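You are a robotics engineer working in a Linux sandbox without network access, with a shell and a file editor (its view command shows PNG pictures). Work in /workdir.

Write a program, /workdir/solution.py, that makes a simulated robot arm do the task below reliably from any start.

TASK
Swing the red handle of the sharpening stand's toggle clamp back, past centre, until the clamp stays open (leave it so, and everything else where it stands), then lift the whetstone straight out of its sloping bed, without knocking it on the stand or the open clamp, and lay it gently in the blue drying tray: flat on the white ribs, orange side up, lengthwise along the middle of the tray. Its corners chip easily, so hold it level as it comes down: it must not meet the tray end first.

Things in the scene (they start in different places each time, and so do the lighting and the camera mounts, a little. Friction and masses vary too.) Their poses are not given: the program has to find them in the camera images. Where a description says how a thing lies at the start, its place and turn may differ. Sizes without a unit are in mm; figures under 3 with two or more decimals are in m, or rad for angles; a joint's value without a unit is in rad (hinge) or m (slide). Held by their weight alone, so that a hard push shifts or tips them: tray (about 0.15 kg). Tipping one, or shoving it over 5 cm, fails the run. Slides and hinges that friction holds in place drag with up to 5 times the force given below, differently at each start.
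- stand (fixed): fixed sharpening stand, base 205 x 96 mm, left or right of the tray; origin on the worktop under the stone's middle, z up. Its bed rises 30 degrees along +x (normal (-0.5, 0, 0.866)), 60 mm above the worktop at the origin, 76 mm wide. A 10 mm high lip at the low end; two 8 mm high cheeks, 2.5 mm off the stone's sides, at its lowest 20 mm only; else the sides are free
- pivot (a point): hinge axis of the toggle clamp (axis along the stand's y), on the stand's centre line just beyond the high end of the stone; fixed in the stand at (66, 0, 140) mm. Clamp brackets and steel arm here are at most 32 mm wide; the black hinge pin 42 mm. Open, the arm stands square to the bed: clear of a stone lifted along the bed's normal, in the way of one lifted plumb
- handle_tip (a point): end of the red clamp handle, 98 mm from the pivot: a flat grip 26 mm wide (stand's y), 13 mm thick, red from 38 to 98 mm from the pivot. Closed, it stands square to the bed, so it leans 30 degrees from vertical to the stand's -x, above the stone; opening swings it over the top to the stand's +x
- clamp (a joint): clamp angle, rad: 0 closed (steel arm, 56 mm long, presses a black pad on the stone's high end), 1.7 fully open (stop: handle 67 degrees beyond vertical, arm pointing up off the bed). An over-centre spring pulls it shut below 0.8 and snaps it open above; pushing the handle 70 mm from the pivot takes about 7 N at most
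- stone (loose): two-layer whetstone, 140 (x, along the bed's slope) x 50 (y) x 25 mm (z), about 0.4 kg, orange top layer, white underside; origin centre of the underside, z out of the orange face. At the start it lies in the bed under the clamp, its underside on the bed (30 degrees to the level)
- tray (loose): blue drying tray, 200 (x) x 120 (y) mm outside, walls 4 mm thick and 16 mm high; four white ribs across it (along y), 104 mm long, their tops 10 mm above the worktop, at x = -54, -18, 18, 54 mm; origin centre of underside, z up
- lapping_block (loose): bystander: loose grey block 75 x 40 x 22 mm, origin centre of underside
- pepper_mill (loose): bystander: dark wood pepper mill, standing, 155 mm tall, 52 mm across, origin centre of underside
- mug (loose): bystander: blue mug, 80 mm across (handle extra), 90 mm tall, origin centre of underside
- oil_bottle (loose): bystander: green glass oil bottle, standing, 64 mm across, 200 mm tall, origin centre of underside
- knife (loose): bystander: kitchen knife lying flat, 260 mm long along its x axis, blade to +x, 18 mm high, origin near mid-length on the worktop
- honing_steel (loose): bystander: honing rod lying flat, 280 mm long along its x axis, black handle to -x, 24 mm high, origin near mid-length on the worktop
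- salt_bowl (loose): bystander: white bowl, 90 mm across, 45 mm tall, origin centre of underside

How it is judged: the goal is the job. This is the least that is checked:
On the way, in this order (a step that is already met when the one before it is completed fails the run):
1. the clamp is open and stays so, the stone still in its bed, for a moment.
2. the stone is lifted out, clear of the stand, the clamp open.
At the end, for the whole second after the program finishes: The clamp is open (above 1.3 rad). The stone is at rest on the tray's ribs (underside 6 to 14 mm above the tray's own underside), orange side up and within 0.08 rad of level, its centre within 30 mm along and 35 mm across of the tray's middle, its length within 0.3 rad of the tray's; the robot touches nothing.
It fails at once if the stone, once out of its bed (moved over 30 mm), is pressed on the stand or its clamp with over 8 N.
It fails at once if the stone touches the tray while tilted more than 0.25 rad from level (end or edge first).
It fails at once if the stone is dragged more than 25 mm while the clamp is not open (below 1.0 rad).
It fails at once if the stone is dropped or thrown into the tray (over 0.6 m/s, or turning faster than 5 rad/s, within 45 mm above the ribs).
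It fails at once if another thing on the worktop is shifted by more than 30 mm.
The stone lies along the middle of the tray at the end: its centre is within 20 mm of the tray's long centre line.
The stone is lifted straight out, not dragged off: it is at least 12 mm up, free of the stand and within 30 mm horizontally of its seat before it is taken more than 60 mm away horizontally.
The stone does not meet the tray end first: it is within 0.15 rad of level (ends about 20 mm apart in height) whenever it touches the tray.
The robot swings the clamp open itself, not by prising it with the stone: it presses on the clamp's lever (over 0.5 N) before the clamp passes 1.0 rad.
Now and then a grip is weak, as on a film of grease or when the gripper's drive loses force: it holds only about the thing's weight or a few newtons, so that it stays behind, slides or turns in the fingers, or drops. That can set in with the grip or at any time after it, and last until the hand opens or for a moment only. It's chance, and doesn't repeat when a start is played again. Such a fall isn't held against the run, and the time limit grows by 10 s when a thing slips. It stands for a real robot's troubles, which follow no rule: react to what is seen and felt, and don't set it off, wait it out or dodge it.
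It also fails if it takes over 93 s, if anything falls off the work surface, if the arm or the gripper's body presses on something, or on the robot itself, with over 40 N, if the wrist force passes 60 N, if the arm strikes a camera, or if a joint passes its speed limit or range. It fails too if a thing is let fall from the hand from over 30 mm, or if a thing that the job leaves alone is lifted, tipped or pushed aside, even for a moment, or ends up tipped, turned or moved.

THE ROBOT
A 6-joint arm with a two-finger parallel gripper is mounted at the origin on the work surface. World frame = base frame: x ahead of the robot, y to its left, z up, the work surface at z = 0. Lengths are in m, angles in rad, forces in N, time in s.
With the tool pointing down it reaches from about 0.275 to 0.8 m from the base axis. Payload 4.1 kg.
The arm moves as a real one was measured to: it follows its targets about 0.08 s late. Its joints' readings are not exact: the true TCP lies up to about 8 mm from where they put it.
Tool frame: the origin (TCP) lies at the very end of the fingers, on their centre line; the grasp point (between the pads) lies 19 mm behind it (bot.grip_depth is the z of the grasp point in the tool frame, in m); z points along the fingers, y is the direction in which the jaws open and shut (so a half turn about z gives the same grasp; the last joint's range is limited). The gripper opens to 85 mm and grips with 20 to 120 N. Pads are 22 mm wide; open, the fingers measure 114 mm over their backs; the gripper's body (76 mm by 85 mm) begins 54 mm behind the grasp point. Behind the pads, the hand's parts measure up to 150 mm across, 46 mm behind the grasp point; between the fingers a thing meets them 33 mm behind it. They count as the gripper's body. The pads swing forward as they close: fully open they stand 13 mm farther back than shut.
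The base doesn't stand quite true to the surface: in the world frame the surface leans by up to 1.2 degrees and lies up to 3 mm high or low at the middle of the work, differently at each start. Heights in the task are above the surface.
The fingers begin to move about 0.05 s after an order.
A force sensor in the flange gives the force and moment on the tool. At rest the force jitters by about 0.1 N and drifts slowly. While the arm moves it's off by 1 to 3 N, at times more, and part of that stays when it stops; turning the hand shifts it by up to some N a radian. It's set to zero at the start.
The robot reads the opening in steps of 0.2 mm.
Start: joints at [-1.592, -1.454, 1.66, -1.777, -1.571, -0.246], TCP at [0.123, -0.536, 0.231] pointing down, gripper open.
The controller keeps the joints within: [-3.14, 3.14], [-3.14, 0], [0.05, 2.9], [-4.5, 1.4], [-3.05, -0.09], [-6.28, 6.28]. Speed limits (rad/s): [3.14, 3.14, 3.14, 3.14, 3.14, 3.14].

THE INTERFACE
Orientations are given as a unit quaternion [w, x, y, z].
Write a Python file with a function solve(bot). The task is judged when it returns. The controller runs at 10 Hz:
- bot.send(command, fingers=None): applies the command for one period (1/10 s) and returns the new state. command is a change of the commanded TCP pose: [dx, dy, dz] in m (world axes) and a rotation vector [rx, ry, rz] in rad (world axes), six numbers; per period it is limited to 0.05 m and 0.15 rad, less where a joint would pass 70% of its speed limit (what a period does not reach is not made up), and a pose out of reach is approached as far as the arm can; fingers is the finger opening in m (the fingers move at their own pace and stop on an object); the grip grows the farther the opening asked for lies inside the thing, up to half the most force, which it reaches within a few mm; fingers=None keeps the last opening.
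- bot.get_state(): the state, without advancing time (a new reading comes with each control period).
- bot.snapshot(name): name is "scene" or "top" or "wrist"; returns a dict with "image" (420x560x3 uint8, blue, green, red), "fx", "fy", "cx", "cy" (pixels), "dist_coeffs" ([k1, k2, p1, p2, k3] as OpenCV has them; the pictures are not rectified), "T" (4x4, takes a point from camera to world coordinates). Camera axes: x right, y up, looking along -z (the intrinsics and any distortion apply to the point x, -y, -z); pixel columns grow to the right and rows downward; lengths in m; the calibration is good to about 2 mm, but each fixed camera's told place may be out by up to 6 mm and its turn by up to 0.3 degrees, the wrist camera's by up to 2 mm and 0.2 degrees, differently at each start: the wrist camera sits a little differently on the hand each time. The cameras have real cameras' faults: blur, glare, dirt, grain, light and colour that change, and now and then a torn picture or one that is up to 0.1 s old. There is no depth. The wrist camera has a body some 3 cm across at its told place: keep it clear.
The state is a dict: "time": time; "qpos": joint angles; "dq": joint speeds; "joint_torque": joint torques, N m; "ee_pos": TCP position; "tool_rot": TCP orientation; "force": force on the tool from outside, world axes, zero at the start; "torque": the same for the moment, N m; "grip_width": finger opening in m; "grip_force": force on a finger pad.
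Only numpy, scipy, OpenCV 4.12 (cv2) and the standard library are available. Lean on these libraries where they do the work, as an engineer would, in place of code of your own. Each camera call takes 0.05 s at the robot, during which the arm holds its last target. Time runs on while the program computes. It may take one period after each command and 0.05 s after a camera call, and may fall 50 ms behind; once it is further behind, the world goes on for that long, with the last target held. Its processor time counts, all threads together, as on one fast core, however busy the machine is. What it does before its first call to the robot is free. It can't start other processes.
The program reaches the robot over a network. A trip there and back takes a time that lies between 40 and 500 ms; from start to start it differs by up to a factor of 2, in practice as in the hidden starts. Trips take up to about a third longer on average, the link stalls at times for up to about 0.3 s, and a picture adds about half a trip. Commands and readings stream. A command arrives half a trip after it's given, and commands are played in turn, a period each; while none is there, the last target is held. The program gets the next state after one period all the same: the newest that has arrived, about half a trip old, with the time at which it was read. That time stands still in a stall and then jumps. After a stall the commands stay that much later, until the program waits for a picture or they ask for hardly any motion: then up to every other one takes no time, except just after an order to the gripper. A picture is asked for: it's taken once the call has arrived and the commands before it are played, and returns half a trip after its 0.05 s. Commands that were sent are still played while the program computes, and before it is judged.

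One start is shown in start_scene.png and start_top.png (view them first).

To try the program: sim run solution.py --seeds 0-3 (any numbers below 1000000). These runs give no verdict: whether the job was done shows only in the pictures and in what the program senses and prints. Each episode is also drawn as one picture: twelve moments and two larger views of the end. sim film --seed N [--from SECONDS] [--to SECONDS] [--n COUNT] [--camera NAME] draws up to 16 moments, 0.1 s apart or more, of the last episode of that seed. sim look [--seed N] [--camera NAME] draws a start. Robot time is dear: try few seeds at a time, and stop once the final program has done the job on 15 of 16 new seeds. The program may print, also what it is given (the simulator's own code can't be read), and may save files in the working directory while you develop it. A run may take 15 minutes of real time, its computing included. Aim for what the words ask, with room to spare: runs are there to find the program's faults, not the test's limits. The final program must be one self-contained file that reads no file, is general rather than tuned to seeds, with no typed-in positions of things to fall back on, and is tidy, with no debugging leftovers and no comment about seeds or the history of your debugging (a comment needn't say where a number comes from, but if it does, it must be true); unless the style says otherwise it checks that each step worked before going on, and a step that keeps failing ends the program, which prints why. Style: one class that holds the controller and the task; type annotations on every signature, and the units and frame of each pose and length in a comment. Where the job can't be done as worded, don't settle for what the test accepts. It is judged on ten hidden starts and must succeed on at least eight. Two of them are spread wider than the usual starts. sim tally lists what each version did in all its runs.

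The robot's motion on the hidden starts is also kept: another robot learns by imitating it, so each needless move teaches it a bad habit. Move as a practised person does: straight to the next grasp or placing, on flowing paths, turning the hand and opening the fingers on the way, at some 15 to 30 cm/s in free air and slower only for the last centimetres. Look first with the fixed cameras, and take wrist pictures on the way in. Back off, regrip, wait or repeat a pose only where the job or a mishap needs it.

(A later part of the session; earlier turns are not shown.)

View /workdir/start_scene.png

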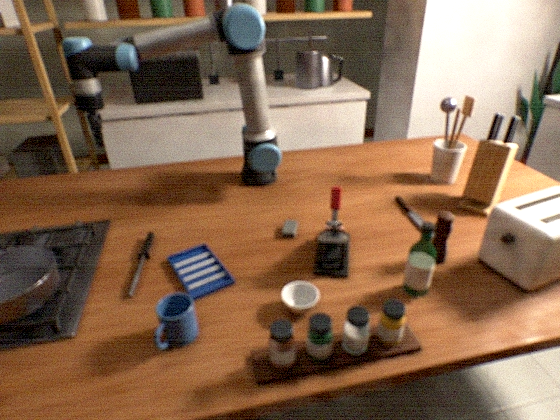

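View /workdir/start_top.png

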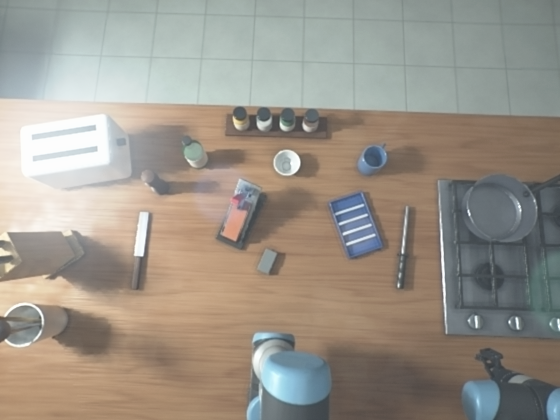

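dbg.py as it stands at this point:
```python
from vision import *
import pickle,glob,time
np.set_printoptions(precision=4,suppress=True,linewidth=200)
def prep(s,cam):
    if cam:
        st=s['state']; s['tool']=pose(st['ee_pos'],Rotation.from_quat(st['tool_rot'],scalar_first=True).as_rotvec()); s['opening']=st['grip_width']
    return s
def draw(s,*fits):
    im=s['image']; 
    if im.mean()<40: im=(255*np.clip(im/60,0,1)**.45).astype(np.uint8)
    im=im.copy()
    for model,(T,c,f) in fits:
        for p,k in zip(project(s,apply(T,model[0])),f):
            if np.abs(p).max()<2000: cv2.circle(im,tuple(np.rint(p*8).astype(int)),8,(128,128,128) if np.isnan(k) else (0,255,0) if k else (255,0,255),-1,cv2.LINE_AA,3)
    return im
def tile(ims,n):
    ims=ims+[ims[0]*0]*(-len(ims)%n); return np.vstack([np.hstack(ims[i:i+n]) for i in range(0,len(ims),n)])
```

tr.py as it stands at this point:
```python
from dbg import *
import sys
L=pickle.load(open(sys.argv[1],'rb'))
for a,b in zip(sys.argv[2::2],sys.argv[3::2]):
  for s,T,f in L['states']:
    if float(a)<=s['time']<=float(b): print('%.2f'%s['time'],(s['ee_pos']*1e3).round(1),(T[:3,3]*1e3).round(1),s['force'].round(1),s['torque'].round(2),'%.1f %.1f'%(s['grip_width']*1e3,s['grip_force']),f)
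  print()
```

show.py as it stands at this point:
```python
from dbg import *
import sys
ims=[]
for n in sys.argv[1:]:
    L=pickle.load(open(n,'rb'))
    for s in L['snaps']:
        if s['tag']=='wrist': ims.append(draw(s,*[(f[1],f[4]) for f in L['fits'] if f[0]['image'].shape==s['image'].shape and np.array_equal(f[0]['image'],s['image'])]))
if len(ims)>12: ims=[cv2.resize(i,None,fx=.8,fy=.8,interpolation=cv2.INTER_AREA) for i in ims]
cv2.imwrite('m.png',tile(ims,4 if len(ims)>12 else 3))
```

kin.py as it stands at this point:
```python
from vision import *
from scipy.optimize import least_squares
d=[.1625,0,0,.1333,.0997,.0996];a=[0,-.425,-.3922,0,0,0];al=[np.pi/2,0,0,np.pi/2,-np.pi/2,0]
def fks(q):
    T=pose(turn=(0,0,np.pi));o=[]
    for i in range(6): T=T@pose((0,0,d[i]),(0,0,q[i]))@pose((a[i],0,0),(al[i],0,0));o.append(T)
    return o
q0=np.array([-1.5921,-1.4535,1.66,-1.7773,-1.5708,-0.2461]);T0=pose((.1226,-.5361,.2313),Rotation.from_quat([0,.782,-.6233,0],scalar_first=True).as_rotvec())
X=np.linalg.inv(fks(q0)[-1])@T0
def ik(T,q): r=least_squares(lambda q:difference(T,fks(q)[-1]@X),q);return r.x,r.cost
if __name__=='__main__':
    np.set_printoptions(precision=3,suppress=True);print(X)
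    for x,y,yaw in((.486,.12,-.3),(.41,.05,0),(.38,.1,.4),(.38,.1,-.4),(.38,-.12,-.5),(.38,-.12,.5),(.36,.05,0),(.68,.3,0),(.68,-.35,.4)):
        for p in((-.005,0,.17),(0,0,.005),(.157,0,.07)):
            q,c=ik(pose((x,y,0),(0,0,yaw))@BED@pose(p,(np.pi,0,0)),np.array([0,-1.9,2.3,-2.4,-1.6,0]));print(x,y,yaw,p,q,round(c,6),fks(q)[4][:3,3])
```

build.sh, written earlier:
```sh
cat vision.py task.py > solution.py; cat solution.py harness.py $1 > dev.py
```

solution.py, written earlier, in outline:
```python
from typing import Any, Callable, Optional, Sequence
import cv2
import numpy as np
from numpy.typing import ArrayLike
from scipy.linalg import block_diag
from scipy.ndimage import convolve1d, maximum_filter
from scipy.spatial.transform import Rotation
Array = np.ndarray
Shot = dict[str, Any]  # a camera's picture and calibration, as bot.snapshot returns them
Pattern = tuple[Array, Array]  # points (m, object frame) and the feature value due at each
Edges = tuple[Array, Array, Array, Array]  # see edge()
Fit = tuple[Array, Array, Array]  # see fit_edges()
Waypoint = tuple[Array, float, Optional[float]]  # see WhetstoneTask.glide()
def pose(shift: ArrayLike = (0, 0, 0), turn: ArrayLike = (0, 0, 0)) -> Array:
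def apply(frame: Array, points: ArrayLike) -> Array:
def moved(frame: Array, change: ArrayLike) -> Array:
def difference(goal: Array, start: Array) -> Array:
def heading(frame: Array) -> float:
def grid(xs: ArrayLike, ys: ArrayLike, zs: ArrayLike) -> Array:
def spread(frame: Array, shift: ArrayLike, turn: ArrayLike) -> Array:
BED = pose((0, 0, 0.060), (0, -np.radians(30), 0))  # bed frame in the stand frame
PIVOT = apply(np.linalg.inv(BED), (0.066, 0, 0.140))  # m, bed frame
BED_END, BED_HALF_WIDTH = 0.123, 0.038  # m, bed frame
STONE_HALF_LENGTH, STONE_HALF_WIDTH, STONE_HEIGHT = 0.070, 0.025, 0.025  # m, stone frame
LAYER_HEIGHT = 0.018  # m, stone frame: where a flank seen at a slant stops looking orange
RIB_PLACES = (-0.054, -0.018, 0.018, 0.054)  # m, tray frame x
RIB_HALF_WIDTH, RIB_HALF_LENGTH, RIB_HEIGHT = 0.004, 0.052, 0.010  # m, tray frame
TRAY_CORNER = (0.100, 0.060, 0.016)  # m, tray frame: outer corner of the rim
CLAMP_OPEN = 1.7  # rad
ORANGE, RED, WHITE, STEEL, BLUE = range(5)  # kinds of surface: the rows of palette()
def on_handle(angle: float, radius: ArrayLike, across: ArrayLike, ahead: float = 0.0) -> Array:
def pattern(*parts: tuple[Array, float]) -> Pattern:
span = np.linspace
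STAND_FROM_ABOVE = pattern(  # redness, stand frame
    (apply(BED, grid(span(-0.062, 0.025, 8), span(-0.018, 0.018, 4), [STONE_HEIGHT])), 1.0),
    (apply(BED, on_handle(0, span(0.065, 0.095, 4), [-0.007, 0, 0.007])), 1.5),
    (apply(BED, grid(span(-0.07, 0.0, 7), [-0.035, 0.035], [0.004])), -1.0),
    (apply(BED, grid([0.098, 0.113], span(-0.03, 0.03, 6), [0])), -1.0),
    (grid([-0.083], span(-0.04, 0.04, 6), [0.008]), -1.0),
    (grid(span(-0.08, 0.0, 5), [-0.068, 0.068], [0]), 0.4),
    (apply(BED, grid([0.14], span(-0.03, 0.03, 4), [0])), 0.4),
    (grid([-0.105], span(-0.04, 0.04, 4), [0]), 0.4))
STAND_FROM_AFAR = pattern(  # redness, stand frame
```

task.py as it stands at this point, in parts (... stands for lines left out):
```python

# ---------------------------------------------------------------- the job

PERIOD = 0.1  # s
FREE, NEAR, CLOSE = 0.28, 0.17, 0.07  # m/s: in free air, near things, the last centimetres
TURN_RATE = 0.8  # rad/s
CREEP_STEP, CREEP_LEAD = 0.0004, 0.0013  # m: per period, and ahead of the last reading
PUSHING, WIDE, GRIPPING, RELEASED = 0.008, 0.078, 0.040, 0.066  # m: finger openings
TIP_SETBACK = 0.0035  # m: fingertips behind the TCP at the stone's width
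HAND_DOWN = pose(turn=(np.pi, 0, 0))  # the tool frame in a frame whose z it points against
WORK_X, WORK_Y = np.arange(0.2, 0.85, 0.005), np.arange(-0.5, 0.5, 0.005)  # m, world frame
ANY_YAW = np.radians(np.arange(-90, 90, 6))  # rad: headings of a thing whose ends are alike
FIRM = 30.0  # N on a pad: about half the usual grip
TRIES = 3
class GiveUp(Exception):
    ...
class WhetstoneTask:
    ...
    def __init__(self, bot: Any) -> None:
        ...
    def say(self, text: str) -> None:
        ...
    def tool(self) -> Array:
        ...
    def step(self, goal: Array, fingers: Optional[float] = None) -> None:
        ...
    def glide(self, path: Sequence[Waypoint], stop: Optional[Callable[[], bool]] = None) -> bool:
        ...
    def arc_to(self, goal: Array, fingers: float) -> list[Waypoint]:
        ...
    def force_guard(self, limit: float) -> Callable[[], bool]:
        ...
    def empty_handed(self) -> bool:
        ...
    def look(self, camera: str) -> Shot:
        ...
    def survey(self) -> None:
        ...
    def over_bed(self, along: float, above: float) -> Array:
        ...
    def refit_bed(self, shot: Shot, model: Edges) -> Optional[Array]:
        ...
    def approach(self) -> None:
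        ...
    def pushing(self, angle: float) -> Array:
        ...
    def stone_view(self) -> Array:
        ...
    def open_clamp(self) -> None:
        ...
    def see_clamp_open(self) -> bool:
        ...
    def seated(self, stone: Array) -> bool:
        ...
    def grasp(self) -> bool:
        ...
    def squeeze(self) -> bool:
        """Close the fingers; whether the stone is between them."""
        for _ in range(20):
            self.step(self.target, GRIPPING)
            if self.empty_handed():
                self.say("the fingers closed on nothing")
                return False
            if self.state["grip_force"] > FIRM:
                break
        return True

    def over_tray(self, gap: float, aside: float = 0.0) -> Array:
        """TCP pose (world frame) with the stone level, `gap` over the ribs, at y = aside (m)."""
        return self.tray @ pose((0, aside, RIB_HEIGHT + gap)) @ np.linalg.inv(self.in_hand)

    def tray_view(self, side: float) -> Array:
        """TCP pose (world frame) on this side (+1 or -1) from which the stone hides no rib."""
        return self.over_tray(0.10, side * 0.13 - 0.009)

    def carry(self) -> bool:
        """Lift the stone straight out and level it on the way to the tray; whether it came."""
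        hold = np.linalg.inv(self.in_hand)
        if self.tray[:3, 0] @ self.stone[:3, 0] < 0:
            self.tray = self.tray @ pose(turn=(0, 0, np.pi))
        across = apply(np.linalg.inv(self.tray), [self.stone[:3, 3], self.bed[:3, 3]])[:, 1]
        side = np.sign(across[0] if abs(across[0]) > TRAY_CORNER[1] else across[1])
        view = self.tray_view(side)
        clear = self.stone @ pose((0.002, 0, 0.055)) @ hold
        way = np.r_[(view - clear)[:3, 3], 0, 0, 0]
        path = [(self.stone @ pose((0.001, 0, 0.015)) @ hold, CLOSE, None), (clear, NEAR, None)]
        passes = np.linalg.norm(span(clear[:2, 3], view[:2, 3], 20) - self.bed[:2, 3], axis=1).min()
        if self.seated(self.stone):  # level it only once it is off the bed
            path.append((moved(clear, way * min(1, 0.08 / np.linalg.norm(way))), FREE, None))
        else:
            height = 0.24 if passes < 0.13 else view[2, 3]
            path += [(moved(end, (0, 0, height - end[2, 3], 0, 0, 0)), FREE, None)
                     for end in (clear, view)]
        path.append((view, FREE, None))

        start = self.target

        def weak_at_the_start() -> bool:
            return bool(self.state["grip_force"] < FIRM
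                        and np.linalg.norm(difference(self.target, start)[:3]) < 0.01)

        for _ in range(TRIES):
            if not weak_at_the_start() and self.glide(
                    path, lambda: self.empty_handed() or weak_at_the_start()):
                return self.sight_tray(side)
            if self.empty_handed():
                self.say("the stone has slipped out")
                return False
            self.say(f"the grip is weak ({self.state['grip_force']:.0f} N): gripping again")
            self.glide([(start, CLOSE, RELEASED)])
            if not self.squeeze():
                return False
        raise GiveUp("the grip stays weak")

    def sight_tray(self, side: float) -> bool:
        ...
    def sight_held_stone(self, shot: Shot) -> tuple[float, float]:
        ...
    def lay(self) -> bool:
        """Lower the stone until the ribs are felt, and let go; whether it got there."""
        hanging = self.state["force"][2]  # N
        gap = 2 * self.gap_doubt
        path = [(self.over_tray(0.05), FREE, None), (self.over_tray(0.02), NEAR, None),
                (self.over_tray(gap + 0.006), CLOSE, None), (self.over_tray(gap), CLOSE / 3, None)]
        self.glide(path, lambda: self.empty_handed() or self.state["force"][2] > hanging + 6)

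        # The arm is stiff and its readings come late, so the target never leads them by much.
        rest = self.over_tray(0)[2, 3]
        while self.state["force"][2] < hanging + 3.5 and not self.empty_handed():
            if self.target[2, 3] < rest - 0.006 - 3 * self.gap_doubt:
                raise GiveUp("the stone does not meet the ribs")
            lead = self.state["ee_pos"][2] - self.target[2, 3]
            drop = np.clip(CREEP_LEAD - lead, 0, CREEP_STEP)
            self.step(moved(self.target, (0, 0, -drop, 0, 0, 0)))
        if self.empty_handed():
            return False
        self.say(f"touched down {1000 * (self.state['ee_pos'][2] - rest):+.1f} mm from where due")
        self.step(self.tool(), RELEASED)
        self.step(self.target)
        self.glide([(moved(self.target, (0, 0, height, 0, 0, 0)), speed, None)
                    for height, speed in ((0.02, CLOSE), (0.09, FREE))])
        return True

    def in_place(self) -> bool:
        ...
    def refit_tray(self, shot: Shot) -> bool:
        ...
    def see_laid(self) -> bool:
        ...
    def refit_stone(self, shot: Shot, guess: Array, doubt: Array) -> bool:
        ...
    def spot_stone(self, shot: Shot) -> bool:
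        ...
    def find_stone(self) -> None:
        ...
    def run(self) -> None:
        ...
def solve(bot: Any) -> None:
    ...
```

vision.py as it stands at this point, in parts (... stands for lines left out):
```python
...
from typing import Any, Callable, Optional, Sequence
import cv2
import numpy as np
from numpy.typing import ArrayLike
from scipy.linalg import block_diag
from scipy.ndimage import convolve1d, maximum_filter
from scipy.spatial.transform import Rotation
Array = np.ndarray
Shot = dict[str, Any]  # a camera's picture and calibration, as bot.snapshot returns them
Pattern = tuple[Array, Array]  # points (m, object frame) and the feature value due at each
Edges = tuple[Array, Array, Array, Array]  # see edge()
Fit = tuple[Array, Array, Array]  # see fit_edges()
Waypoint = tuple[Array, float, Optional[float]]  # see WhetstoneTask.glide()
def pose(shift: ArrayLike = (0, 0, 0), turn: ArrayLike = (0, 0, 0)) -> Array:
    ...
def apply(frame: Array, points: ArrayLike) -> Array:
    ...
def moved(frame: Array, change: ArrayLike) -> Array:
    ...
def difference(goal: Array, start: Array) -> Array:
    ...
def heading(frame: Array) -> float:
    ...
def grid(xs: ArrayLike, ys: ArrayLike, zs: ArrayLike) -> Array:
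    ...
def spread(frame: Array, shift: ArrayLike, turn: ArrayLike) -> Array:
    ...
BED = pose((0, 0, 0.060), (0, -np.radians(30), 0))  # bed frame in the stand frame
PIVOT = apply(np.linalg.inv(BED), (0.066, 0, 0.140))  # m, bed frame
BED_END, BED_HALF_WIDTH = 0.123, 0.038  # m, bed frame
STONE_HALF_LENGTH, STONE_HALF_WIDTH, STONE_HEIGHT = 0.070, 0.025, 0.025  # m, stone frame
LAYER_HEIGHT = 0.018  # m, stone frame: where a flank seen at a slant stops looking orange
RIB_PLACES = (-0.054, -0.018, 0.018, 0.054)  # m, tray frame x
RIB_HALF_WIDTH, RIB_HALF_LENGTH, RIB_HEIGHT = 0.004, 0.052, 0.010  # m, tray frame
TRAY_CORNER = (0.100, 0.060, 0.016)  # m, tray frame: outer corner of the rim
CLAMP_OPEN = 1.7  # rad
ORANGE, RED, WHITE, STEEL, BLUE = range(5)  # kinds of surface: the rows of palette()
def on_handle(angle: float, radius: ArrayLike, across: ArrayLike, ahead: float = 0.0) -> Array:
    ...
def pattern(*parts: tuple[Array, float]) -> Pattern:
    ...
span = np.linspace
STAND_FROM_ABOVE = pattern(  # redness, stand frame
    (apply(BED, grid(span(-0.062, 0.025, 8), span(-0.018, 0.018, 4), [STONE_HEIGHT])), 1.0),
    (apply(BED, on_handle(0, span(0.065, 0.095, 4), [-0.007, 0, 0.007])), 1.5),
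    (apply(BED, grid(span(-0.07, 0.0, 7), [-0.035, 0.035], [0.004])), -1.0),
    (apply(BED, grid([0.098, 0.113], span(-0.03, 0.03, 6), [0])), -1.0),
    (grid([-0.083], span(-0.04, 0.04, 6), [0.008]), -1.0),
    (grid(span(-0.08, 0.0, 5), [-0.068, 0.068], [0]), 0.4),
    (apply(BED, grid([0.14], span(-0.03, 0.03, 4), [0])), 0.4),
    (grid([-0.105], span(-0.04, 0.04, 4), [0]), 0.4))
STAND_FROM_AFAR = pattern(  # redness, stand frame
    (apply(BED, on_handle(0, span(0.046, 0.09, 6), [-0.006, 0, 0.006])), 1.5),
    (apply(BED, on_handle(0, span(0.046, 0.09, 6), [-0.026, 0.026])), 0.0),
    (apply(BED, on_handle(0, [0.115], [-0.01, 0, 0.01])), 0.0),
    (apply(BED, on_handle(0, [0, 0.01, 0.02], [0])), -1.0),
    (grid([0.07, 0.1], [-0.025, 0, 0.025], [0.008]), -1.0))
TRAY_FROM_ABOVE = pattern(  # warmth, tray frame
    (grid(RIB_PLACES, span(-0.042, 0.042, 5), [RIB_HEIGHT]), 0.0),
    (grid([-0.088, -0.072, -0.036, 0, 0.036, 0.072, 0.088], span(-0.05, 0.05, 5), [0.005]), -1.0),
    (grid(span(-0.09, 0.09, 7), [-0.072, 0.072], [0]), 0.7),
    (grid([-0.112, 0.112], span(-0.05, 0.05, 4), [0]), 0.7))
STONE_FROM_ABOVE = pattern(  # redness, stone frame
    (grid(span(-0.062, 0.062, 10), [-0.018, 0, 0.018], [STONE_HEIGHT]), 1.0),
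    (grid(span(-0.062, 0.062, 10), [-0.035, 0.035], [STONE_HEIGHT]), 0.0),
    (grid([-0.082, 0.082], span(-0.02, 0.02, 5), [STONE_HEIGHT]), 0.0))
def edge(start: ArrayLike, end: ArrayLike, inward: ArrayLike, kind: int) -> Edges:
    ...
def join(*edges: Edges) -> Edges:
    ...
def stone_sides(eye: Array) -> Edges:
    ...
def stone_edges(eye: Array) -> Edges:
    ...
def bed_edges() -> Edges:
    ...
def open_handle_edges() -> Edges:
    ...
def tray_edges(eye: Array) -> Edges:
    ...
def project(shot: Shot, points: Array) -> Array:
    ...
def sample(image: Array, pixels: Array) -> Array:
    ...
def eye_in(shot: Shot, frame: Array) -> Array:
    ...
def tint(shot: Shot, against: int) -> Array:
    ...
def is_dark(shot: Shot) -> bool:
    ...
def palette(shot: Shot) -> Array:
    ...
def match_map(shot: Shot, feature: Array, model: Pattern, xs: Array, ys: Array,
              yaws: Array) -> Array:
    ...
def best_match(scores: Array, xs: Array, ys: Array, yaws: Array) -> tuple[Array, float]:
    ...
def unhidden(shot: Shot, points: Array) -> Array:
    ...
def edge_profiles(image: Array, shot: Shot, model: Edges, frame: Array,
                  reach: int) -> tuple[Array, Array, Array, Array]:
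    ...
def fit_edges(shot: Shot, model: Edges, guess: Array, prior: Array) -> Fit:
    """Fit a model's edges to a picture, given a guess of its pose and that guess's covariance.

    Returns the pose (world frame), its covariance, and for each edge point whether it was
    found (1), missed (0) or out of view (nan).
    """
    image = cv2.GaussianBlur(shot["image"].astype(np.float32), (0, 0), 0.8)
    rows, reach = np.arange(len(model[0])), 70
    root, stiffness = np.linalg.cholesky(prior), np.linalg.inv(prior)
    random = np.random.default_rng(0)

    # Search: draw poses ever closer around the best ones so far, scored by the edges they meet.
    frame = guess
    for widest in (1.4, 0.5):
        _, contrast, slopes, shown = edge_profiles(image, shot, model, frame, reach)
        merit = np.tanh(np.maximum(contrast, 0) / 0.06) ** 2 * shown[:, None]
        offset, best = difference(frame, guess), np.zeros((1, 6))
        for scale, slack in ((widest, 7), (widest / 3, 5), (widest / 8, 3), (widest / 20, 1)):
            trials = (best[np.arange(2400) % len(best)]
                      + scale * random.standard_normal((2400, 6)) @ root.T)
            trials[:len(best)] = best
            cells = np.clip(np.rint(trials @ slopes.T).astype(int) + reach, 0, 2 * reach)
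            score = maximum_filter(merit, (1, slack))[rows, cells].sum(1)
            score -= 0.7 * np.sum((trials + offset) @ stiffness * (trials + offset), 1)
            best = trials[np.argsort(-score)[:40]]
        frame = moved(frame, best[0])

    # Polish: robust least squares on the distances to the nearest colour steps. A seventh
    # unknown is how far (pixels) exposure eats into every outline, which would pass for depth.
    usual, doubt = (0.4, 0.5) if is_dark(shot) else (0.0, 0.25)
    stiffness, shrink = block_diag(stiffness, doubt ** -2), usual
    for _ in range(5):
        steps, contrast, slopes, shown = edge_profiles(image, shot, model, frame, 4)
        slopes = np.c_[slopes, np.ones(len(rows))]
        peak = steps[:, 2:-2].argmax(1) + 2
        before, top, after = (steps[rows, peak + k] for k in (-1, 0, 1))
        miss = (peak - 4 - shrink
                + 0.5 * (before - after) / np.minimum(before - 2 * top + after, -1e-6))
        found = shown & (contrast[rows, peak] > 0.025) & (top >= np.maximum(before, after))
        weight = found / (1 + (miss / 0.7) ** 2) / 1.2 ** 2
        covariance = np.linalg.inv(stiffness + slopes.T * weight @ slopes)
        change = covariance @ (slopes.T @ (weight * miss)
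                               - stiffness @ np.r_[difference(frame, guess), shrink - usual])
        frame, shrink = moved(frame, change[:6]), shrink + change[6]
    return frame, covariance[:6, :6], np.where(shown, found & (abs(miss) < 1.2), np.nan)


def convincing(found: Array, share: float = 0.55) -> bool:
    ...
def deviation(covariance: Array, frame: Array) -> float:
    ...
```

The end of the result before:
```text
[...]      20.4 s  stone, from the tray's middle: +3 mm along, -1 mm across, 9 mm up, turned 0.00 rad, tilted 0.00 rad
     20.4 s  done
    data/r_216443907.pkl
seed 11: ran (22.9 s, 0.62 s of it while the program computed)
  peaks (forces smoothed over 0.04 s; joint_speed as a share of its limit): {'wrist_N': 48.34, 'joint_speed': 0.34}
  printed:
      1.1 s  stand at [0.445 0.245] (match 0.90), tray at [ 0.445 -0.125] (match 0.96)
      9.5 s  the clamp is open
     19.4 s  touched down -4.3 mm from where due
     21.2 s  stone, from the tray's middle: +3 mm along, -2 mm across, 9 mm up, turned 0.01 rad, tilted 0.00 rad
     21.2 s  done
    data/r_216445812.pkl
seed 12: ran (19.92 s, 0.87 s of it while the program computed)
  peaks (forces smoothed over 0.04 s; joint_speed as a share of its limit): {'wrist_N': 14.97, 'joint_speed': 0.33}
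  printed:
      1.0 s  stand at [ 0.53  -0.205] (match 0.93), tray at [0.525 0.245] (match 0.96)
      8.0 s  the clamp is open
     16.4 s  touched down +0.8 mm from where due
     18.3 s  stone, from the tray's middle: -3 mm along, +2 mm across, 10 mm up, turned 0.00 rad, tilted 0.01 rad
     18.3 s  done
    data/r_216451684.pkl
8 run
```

```bash
cd /workdir; cat > sm.py <<'E'
from dbg import *
import sys
for n in sys.argv[1:]:
    L=pickle.load(open(n,'rb'));W=[s['state']['time'] for s in L['snaps'] if s['tag']=='wrist'];o=[]
    for a,b,s in zip(W,W[1:],[s for s in L['snaps'] if s['tag']=='wrist']):
        F=[(np.linalg.norm(st['force']-s['state']['force']),st['time']) for st,_,_ in L['states'] if a<st['time']<b]
        o.append('%.0fN@%.1f'%max(F) if F else '-')
    ih=[f for f in L['fits'] if f[0].get('opening',0)>.045 and f[0]['opening']<.052 and (f[1][3]==ORANGE).all()]
    f=ih[0] if ih else None
    print(n,o,*( ((np.linalg.inv(f[2])@f[4][0])[:3,3]*1e3).round(1),'pitch %.3f'%(np.linalg.inv(f[2])@f[4][0])[0,2],np.nansum(f[4][2]),np.isfinite(f[4][2]).sum(),'sd %.1f'%(deviation(f[4][1],f[2])*1e3),'tip %.1f'%((np.linalg.inv(f[0]['tool'])@f[4][0])[2,3]*1e3+3.5)) if f else (),'dark' if is_dark(L['snaps'][-1]) else '')
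E
python3 sm.py data/r_2163*.pkl data/r_2164*.pkl; python3 tr.py data/r_216445812.pkl 11 12.8; python3 show.py data/r_216445812.pkl data/r_216443907.pkl
```

View /workdir/m.png

```text
data/r_216303499.pkl ['13N@6.0', '10N@10.1', '15N@17.9'] [0.5 0.2 3.4] pitch -0.008 36.0 57 sd 1.2 tip 5.9 dark
data/r_216319428.pkl ['13N@7.0', '12N@11.1', '21N@15.6', '27N@22.0'] [-0.3 -0.8 -2.5] pitch -0.016 47.0 61 sd 0.8 tip 10.8 
data/r_216412349.pkl ['14N@5.4', '10N@9.5', '11N@15.5'] [ 1.5 -1.3  0.2] pitch 0.004 38.0 62 sd 1.1 tip 8.1 dark
data/r_216412737.pkl ['13N@4.9', '20N@8.7', '17N@14.6'] [ 0.4 -1.8  4.2] pitch -0.017 42.0 61 sd 1.1 tip 4.5 dark
data/r_216415467.pkl ['14N@4.9', '8N@8.8', '15N@15.3'] [ 3.2 -1.8  1.5] pitch -0.003 44.0 64 sd 1.1 tip 6.9 dark
data/r_216421907.pkl ['13N@7.5', '44N@11.5', '18N@20.3'] [ 1.4 -0.   0.2] pitch -0.005 38.0 61 sd 1.1 tip 8.1 dark
data/r_216438663.pkl ['14N@7.7', '8N@12.0', '11N@18.0'] [ 2.1  0.4 -0. ] pitch -0.009 50.0 59 sd 0.7 tip 8.0 
data/r_216443907.pkl ['13N@7.8', '14N@12.3', '22N@18.9'] [-0.6 -0.4 -0.4] pitch -0.012 46.0 59 sd 0.8 tip 8.4 
data/r_216445812.pkl ['13N@7.7', '44N@13.0', '23N@19.7'] [-1.5 -1.  -2.5] pitch 0.000 56.0 60 sd 0.7 tip 10.4 
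data/r_216451684.pkl ['13N@5.9', '12N@10.2', '11N@16.9'] [ 2.3 -1.9  4.9] pitch -0.014 42.0 60 sd 1.1 tip 3.5 dark
11.10 [439.3 242.1  59.2] [443.2 240.5  52.2] [-0.7  1.   0.1] [0.27 0.77 0.01] 78.0 0.0 0.04
11.19 [441.5 241.1  55.2] [443.2 240.5  52.2] [-0.5  1.3  0.4] [0.28 0.77 0.  ] 78.0 0.0 0.04
11.27 [442.5 240.7  53.4] [443.2 240.5  52.2] [0.2 0.7 0.5] [0.27 0.74 0.01] 78.0 0.0 0.04
11.37 [443.  240.5  52.4] [443.2 240.5  52.2] [-0.1  0.9  0.7] [0.28 0.74 0.01] 78.0 0.0 0.04
11.48 [443.2 240.5  52.2] [443.2 240.5  52.2] [-0.1  0.8  0.7] [0.29 0.74 0.  ] 75.6 0.0 0.04
11.60 [443.2 240.5  52.2] [443.2 240.5  52.2] [-0.   0.9  0.9] [0.27 0.76 0.  ] 59.2 0.0 0.04
11.69 [443.4 240.9  52.7] [443.2 240.5  52.2] [-10.9   5.5  15.8] [ 0.36  1.54 -0.13] 48.8 63.4 0.04
11.78 [443.4 240.9  52.7] [443.  240.6  52.7] [-5.1  3.6  8.8] [ 0.43  1.04 -0.02] 48.8 62.0 None
11.85 [443.4 240.9  52.7] [442.  241.   54.8] [-5.4  3.8  8.6] [ 0.43  1.04 -0.01] 48.8 62.0 None
11.95 [443.4 240.9  52.7] [439.8 242.   59.6] [-5.2  3.9  8.8] [ 0.42  1.03 -0.02] 48.8 62.0 None
12.10 [443.4 240.9  52.7] [435.8 243.7  67.9] [-5.7  3.9  8.5] [ 0.42  1.04 -0.02] 48.8 62.0 None
12.20 [443.3 240.9  52.7] [430.7 244.8  79. ] [-2.6  3.1  4.9] [0.51 0.89 0.11] 48.8 61.5 None
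12.29 [442.9 240.9  52.9] [426.7 241.5  90.1] [ 3.8  3.5 -3.1] [1.23 0.18 0.45] 48.8 62.5 None
12.39 [442.  241.3  54.7] [426.4 229.5  98.1] [ 3.5  4.  -4. ] [1.43 0.38 0.48] 48.8 62.5 None
12.43 [441.2 241.6  56.3] [430.2 208.7 102.3] [ 2.3  4.8 -4.1] [1.46 0.65 0.43] 48.8 62.5 None
12.52 [438.8 242.4  60.8] [436.3 182.8 104.3] [-0.5  0.3 -4.3] [ 0.43  1.24 -0.02] 48.8 62.6 None
12.67 [432.3 244.3  74.6] [443.1 155.7 105.7] [-1.1  1.3 -5.1] [0.57 1.24 0.06] 48.8 62.6 None
12.77 [428.1 242.5  85.6] [449.8 128.5 107.1] [-0.6  2.7 -3.4] [0.69 1.3  0.13] 48.8 62.6 None
```

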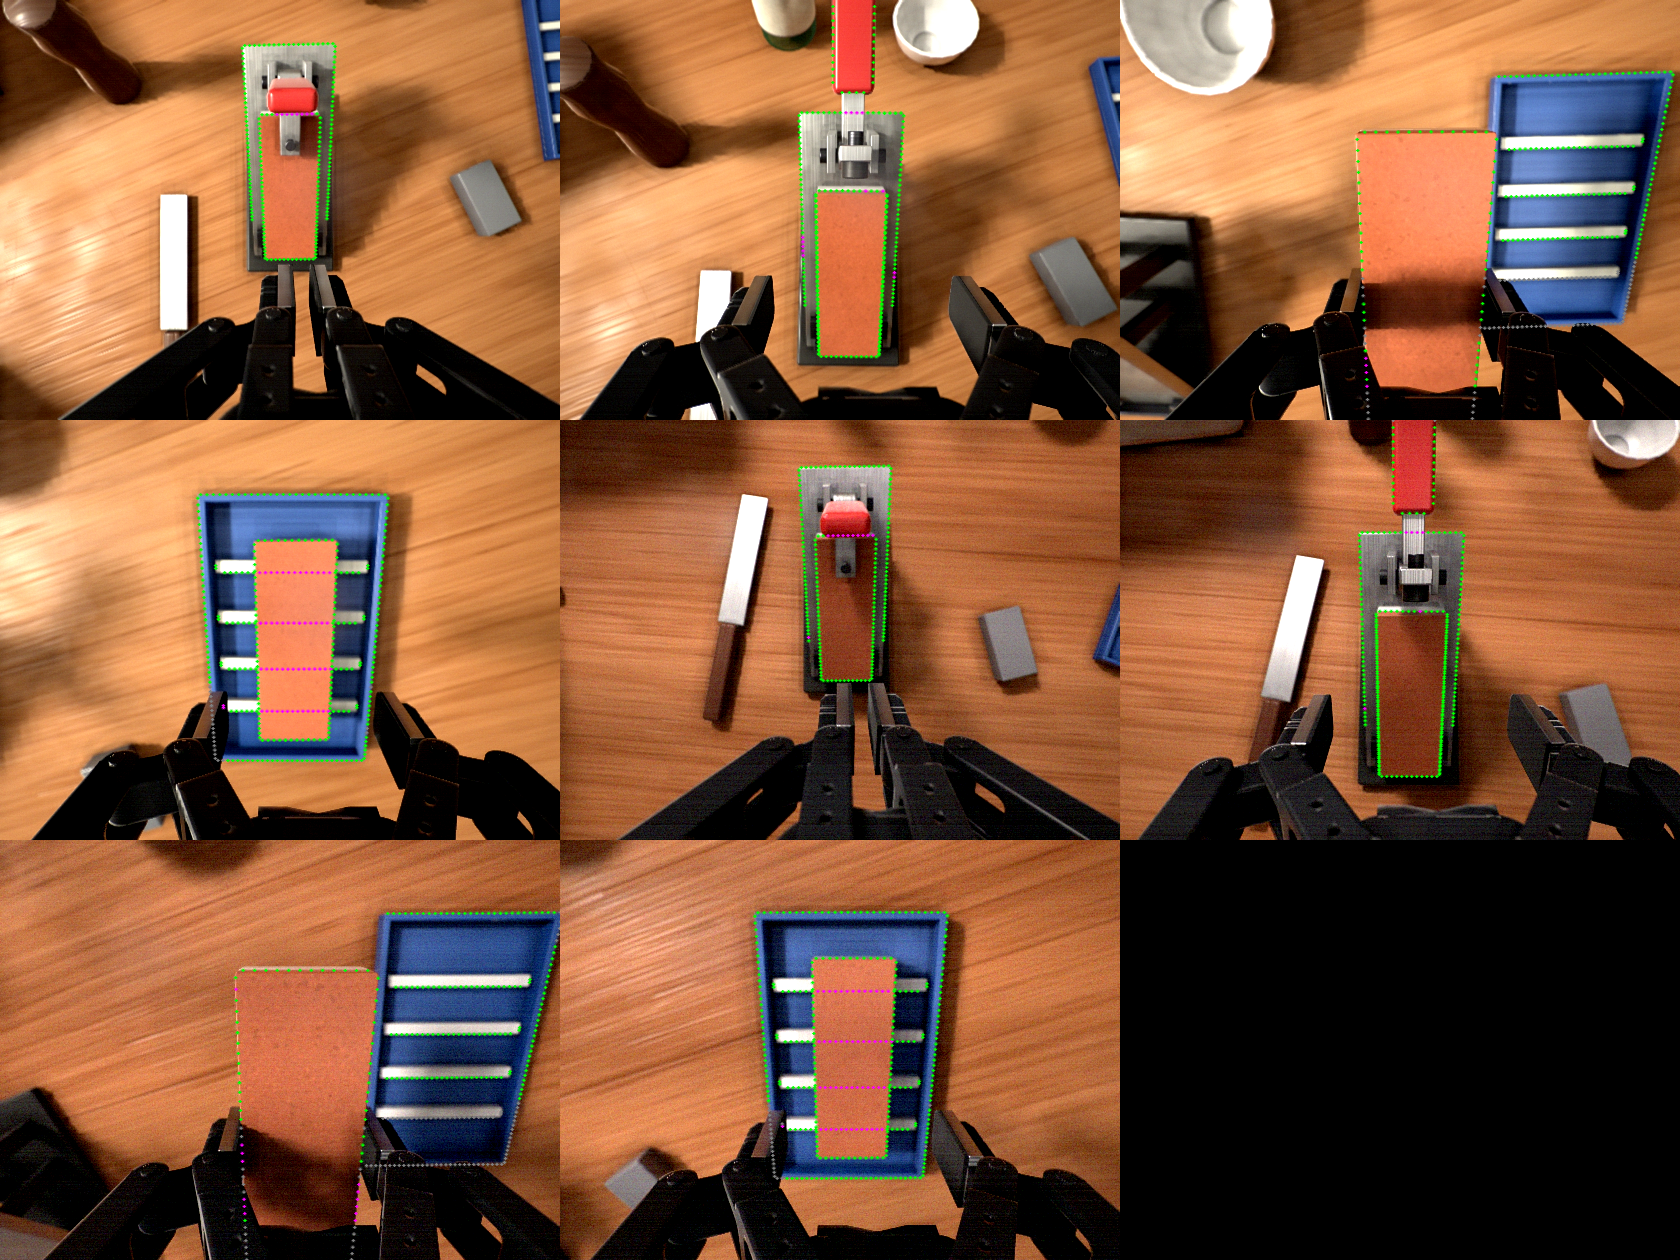

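```bash
cd /workdir; python3 tr.py data/r_216445812.pkl 12.7 13.5;python3 tr.py data/r_216421907.pkl 11.1 12;  sim film --seed 11 --from 12.5 --to 13.3 --n 8 --camera scene;  sim film --seed 11 --from 12.6 --to 13.3 --n 8 --camera wrist
```

```text
12.77 [428.1 242.5  85.6] [449.8 128.5 107.1] [-0.6  2.7 -3.4] [0.69 1.3  0.13] 48.8 62.6 None
12.90 [427.  228.7  97.2] [456.5 101.4 108.5] [-1.8  2.6 -2.4] [0.66 1.23 0.11] 48.8 62.6 None
12.98 [428.3 213.3  99.7] [463.3  74.2 109.9] [-32.7  23.  -18.9] [ 5.78 11.03  2.37] 48.8 63.2 None
13.07 [432.8 190.7 101.4] [470.   47.1 111.3] [-0.2 -0.8 -0.3] [ 0.11  0.76 -0.07] 48.6 65.7 None
13.11 [436.2 181.5 103.2] [476.3  21.6 112.6] [-1.5  0.7 -0.9] [0.42 1.   0.03] 48.6 65.6 None
13.23 [445.  147.5 105.3] [481.3   1.7 113.6] [-1.6  1.6 -2.6] [0.4  1.02 0.02] 48.6 65.6 None
13.40 [456.5 102.3 107.8] [484.1  -9.7 114.2] [ 0.2  1.7 -3.3] [0.27 0.79 0.01] 48.6 65.6 None
13.50 [463.3  75.1 109.3] [485.1 -13.7 114.4] [ 0.   0.  -1.3] [0.2  0.6  0.01] 48.6 65.6 None

11.15 [582.  146.7  57.1] [582.7 146.5  56. ] [ 0.2  0.3 -0.2] [ 0.26  0.79 -0.02] 78.0 0.0 0.04
11.25 [582.6 146.5  56.1] [582.7 146.5  56. ] [0.2 0.5 0.5] [ 0.26  0.8  -0.02] 78.0 0.0 0.04
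11.34 [582.7 146.5  56. ] [582.7 146.5  56. ] [0.1 0.8 0.4] [ 0.26  0.79 -0.03] 77.4 0.0 0.04
11.44 [582.7 146.5  56. ] [582.7 146.5  56. ] [0.3 0.5 0.4] [ 0.26  0.79 -0.04] 64.1 0.0 0.04
11.54 [582.8 146.7  56.1] [582.7 146.5  56. ] [-28.9   2.2  32.3] [-0.54  3.32 -0.98] 49.5 28.7 0.04
11.63 [582.9 146.8  56.5] [582.7 146.5  56. ] [-4.8  3.2  7.7] [ 0.39  1.11 -0.04] 48.8 62.7 0.04
11.65 [582.9 146.8  56.5] [582.5 146.6  56.5] [-4.9  3.4  7.4] [ 0.39  1.1  -0.02] 48.8 62.7 None
11.75 [582.9 146.8  56.5] [581.5 147.   58.6] [-4.7  3.3  7.3] [ 0.4   1.1  -0.03] 48.8 62.7 None
11.88 [582.9 146.8  56.5] [579.3 147.8  63.4] [-5.   3.4  7.6] [ 0.38  1.1  -0.03] 48.8 62.7 None
11.95 [582.9 146.8  56.5] [575.2 149.3  71.7] [-4.8  3.4  7.6] [ 0.39  1.1  -0.03] 48.8 62.7 None

picture: /workdir/pics/part_10_11.png
picture: /workdir/pics/part_11_11.png
```

View /workdir/pics/part_11_11.png

View /workdir/pics/part_10_11.png

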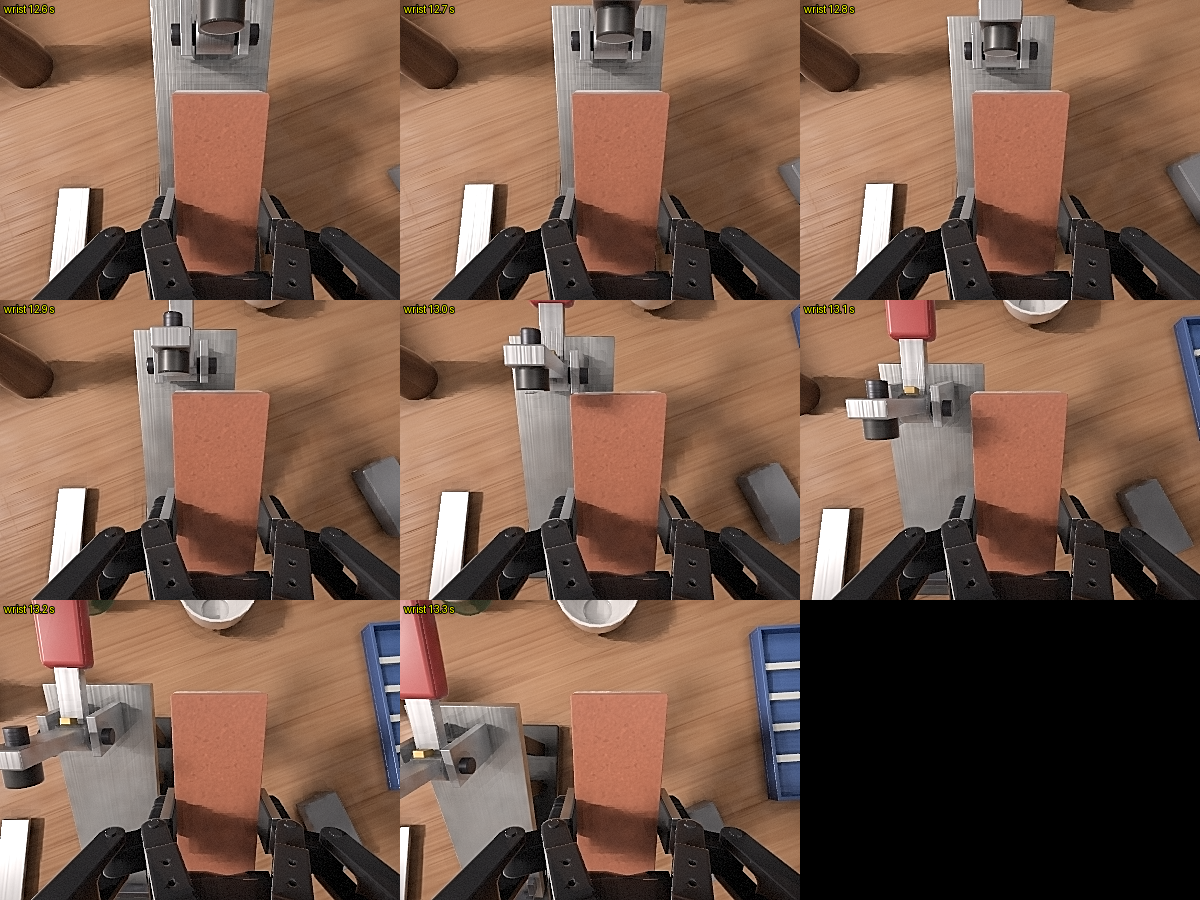

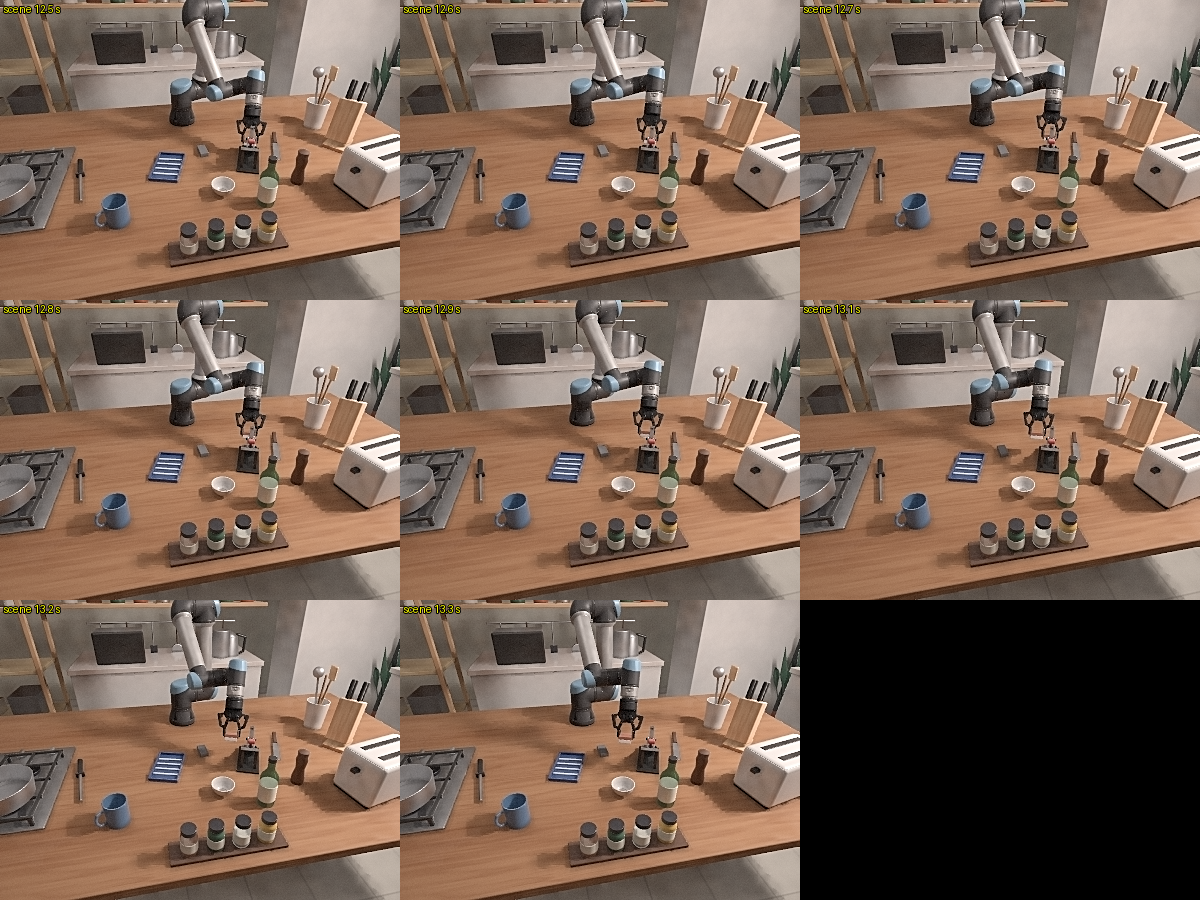

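```bash
cd /workdir; python3 - <<'E'
s=open('task.py').read()
def rep(a,b):
    global s
    assert a in s,a
    s=s.replace(a,b)
a=s.index("    def carry(self)");b=s.index("        def weak_at_the_start")
s=s[:a]+'''    def way_to(self, view: Array) -> list[Waypoint]:
        """The held stone's path: straight out, then clear of the stand to `view` (world frame)."""
        def lifted(shift: ArrayLike) -> Array:  # shift in m, frame of the stone where it lay
            return self.stone @ pose(shift) @ np.linalg.inv(self.in_hand)

        path = [(lifted((0.001, 0, 0.015)), CLOSE, None), (lifted((0, 0, 0.055)), NEAR, None)]
        if self.seated(self.stone):  # leave sideways, shy of the clamp, and only then turn level
            side = np.sign(apply(np.linalg.inv(self.bed), view[:3, 3])[1])
            path.append((lifted((-0.008, side * 0.085, 0.07)), FREE, None))
        else:
            line = span(self.stone[:2, 3], view[:2, 3], 20)
            over_stand = np.linalg.norm(line - self.bed[:2, 3], axis=1).min() < 0.1
            height = 0.24 if over_stand else view[2, 3]
            path += [(moved(end, (0, 0, height - end[2, 3], 0, 0, 0)), FREE, None)
                     for end in (path[-1][0], view)]
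        return path + [(view, FREE, None)]

    def carry(self) -> bool:
        """Lift the stone and bring it level beside the tray; whether it came along."""
        if self.tray[:3, 0] @ self.stone[:3, 0] < 0:
            self.tray = self.tray @ pose(turn=(0, 0, np.pi))
        across = apply(np.linalg.inv(self.tray), [self.stone[:3, 3], self.bed[:3, 3]])[:, 1]
        side = np.sign(across[0] if abs(across[0]) > TRAY_CORNER[1] else across[1])
        start, path = self.target, self.way_to(self.tray_view(side))

'''+s[b:]
rep('''        for _ in range(20):
            self.step(self.target, GRIPPING)''','''        for opening in [0.058, 0.051, 0.047] + 18 * [GRIPPING]:  # slowly where the pads meet it
            self.step(self.target, opening)''')
rep("0.0004, 0.0013","0.0004, 0.0011")
rep("gap = 2 * self.gap_doubt","gap = 2.2 * self.gap_doubt - 0.001")
open('task.py','w').write(s)
E
sh build.sh
cat > clr.py <<'E'
from solution import *
import kin
class Fake:
    def __init__(s,T): s.T=T;s.tr=[]
    def get_state(s): return dict(time=0,ee_pos=s.T[:3,3].copy(),tool_rot=Rotation.from_matrix(s.T[:3,:3]).as_quat(scalar_first=True),force=np.zeros(3),grip_width=.049,grip_force=60)
    def send(s,c,f=None):
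        assert np.linalg.norm(c[:3])<.05 and np.linalg.norm(c[3:])<.15
        s.T=moved(s.T,c);s.tr.append(s.T);return s.get_state()
def bd(P,lo,hi): return np.linalg.norm(np.maximum(np.maximum(np.array(lo)-P,P-np.array(hi)),0),axis=-1).min()
stone=grid(span(-.07,.07,15),span(-.025,.025,5),[0,.025])
hand=np.vstack([grid([-.011,.011],[-.04,.04],span(-.04,0,4)),grid([-.02,.02],span(-.075,.075,9),[-.05,-.065,-.09]),grid([-.038,0,.038],[-.042,0,.042],[-.073,-.1]),grid([.064,.094],[-.024,.006],[-.128])])
boxes=[((.084,-.021,0),(.125,.021,.096)),((.1,-.013,.012),(.196,.013,.045))];bed=((-.082,-.038,-.01),(.123,.038,0))
rg=np.random.default_rng(1);R=[]
for k in range(150):
    sg=rg.choice([-1,1]);x,y,a=rg.uniform(.38,.67),sg*rg.uniform(.07,.36),rg.uniform(-.6,.6)
    ty=-sg*rg.uniform(.05,.34)
    if abs(y-ty)<.29: continue
    b=Fake(kin.T0);t=WhetstoneTask(b);t.bed=t.stone=pose((x,y,0),(0,0,a))@BED;t.tray=pose((rg.uniform(.38,.66),ty,0),(0,0,rg.uniform(-.6,.6)))
    t.glide(t.arc_to(t.bed@pose(turn=(0,.14,0))@pose((-.005,0,.17))@HAND_DOWN,0))
    Bi=np.linalg.inv(t.bed);d0=min(bd(apply(Bi@T,hand*(1,1,1)),(.09,-.013,.03),(.104,.013,.135)) for T in b.tr)
    t.see_clamp_open=lambda:True;t.say=lambda x:0;t.open_clamp();t.stone_doubt=np.eye(6)*1e-6;t.grasp();n=len(b.tr)
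    t.sight_tray=lambda s:True;t.carry();t.glide([(t.over_tray(.05),FREE,None),(t.over_tray(0),NEAR,None)]);tr=b.tr[n:]
    lag=[tr[0]]
    for T in tr: lag.append(moved(lag[-1],.6*difference(T,lag[-1])))
    d1=min(bd(apply(Bi@T@t.in_hand,stone),*q) for T in tr+lag for q in boxes);d2=min(bd(apply(Bi@T@t.in_hand,stone),*bed) for T in tr[6:]+lag[8:]);d3=min(bd(apply(Bi@T,hand),*q) for T in tr for q in boxes)
    low=min(apply(T@t.in_hand,stone)[:,2].min() for T in tr[6:-12])
    q=kin.q0;Q=[q]
    if k%3==0:
        for T in b.tr: q,c=kin.ik(T,q);Q.append(q)
    Q=np.array(Q+[q]);R.append((d0,d1,d2,d3,low,np.abs(np.diff(Q,axis=0)).max()*10,Q[:,2].max(),x,y,a,ty))
R=np.array(R);np.set_printoptions(precision=3,suppress=True,linewidth=150)
for i,n in enumerate(('hand-closed handle','stone-clamp','stone-bed','hand-clamp','lowest')): print(n,R[R[:,i].argmin()],np.median(R[:,i]))
print(R[R[:,5].argmax()],R[R[:,6].argmax()])
E
python3 clr.py
cat > t7.py <<'E'
from dbg import *
import sys,re
src=open('vision.py').read()
for u in('0.4, 0.5','0.7, 0.5','0.8, 0.35','1.0, 0.4'):
    g={};exec(src.replace('(0.4, 0.5)','(%s)'%u),g);fe=g['fit_edges'];o=[]
    for n in sorted(glob.glob('data/r_2163*')+glob.glob('data/r_2164*')):
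        L=pickle.load(open(n,'rb'));F=L['fits']
        if not is_dark(F[1][0]): continue
        a=fe(*F[1][:4]);b=fe(F[2][0],F[2][1],a[0],a[1]+spread(a[0],.001,.005));c=fe(F[4][0],F[4][1],b[0]@pose((-.0015,0,0)),b[1]+spread(b[0],.001,.005)+spread(b[0],(.002,.001,0),(0,0,.01)))
        ih=[f for f in F if .045<f[0].get('opening',0)<.052 and (f[1][3]==ORANGE).all()][0];h=fe(*ih[:4])
        o.append(((np.linalg.inv(ih[2])@h[0])[2,3]-(np.linalg.inv(F[4][4][0])@c[0])[2,3])*1e3)
    print(u,np.round(o,1))
E
python3 t7.py
```

```text
hand-closed handle [ 0.003  0.013  0.054  0.035  0.071  1.455  2.512  0.436  0.177 -0.581 -0.177] 0.06461661336713931
stone-clamp [ 0.074  0.013  0.054  0.037  0.071  0.     1.66   0.618 -0.268  0.345  0.106] 0.013395958859190121
stone-bed [ 0.074  0.013  0.026  0.     0.071  1.071  2.428  0.421 -0.243  0.383  0.106] 0.05437359687044714
hand-clamp [ 0.074  0.013  0.026  0.     0.071  1.071  2.428  0.421 -0.243  0.383  0.106] 0.03708203863191867
lowest [ 0.074  0.013  0.054  0.03   0.071  0.     1.66   0.489 -0.192  0.198  0.182] 0.07117420433592538
[ 0.074  0.013  0.053  0.036  0.071  1.733  2.378  0.417 -0.304  0.398  0.102] [ 0.033  0.013  0.054  0.037  0.071  1.172  2.736  0.391 -0.097 -0.348  0.338]
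0.4, 0.5 [3.4 0.2 4.2 1.5 0.2 4.9]
0.7, 0.5 [ 2.6 -0.2  3.7  1.2 -0.1  2.1]
0.8, 0.35 [ 2.4 -0.5  1.9 -0.8 -0.4  1.3]
1.0, 0.4 [ 1.7 -0.8  1.4 -0.7 -0.6  1. ]
```

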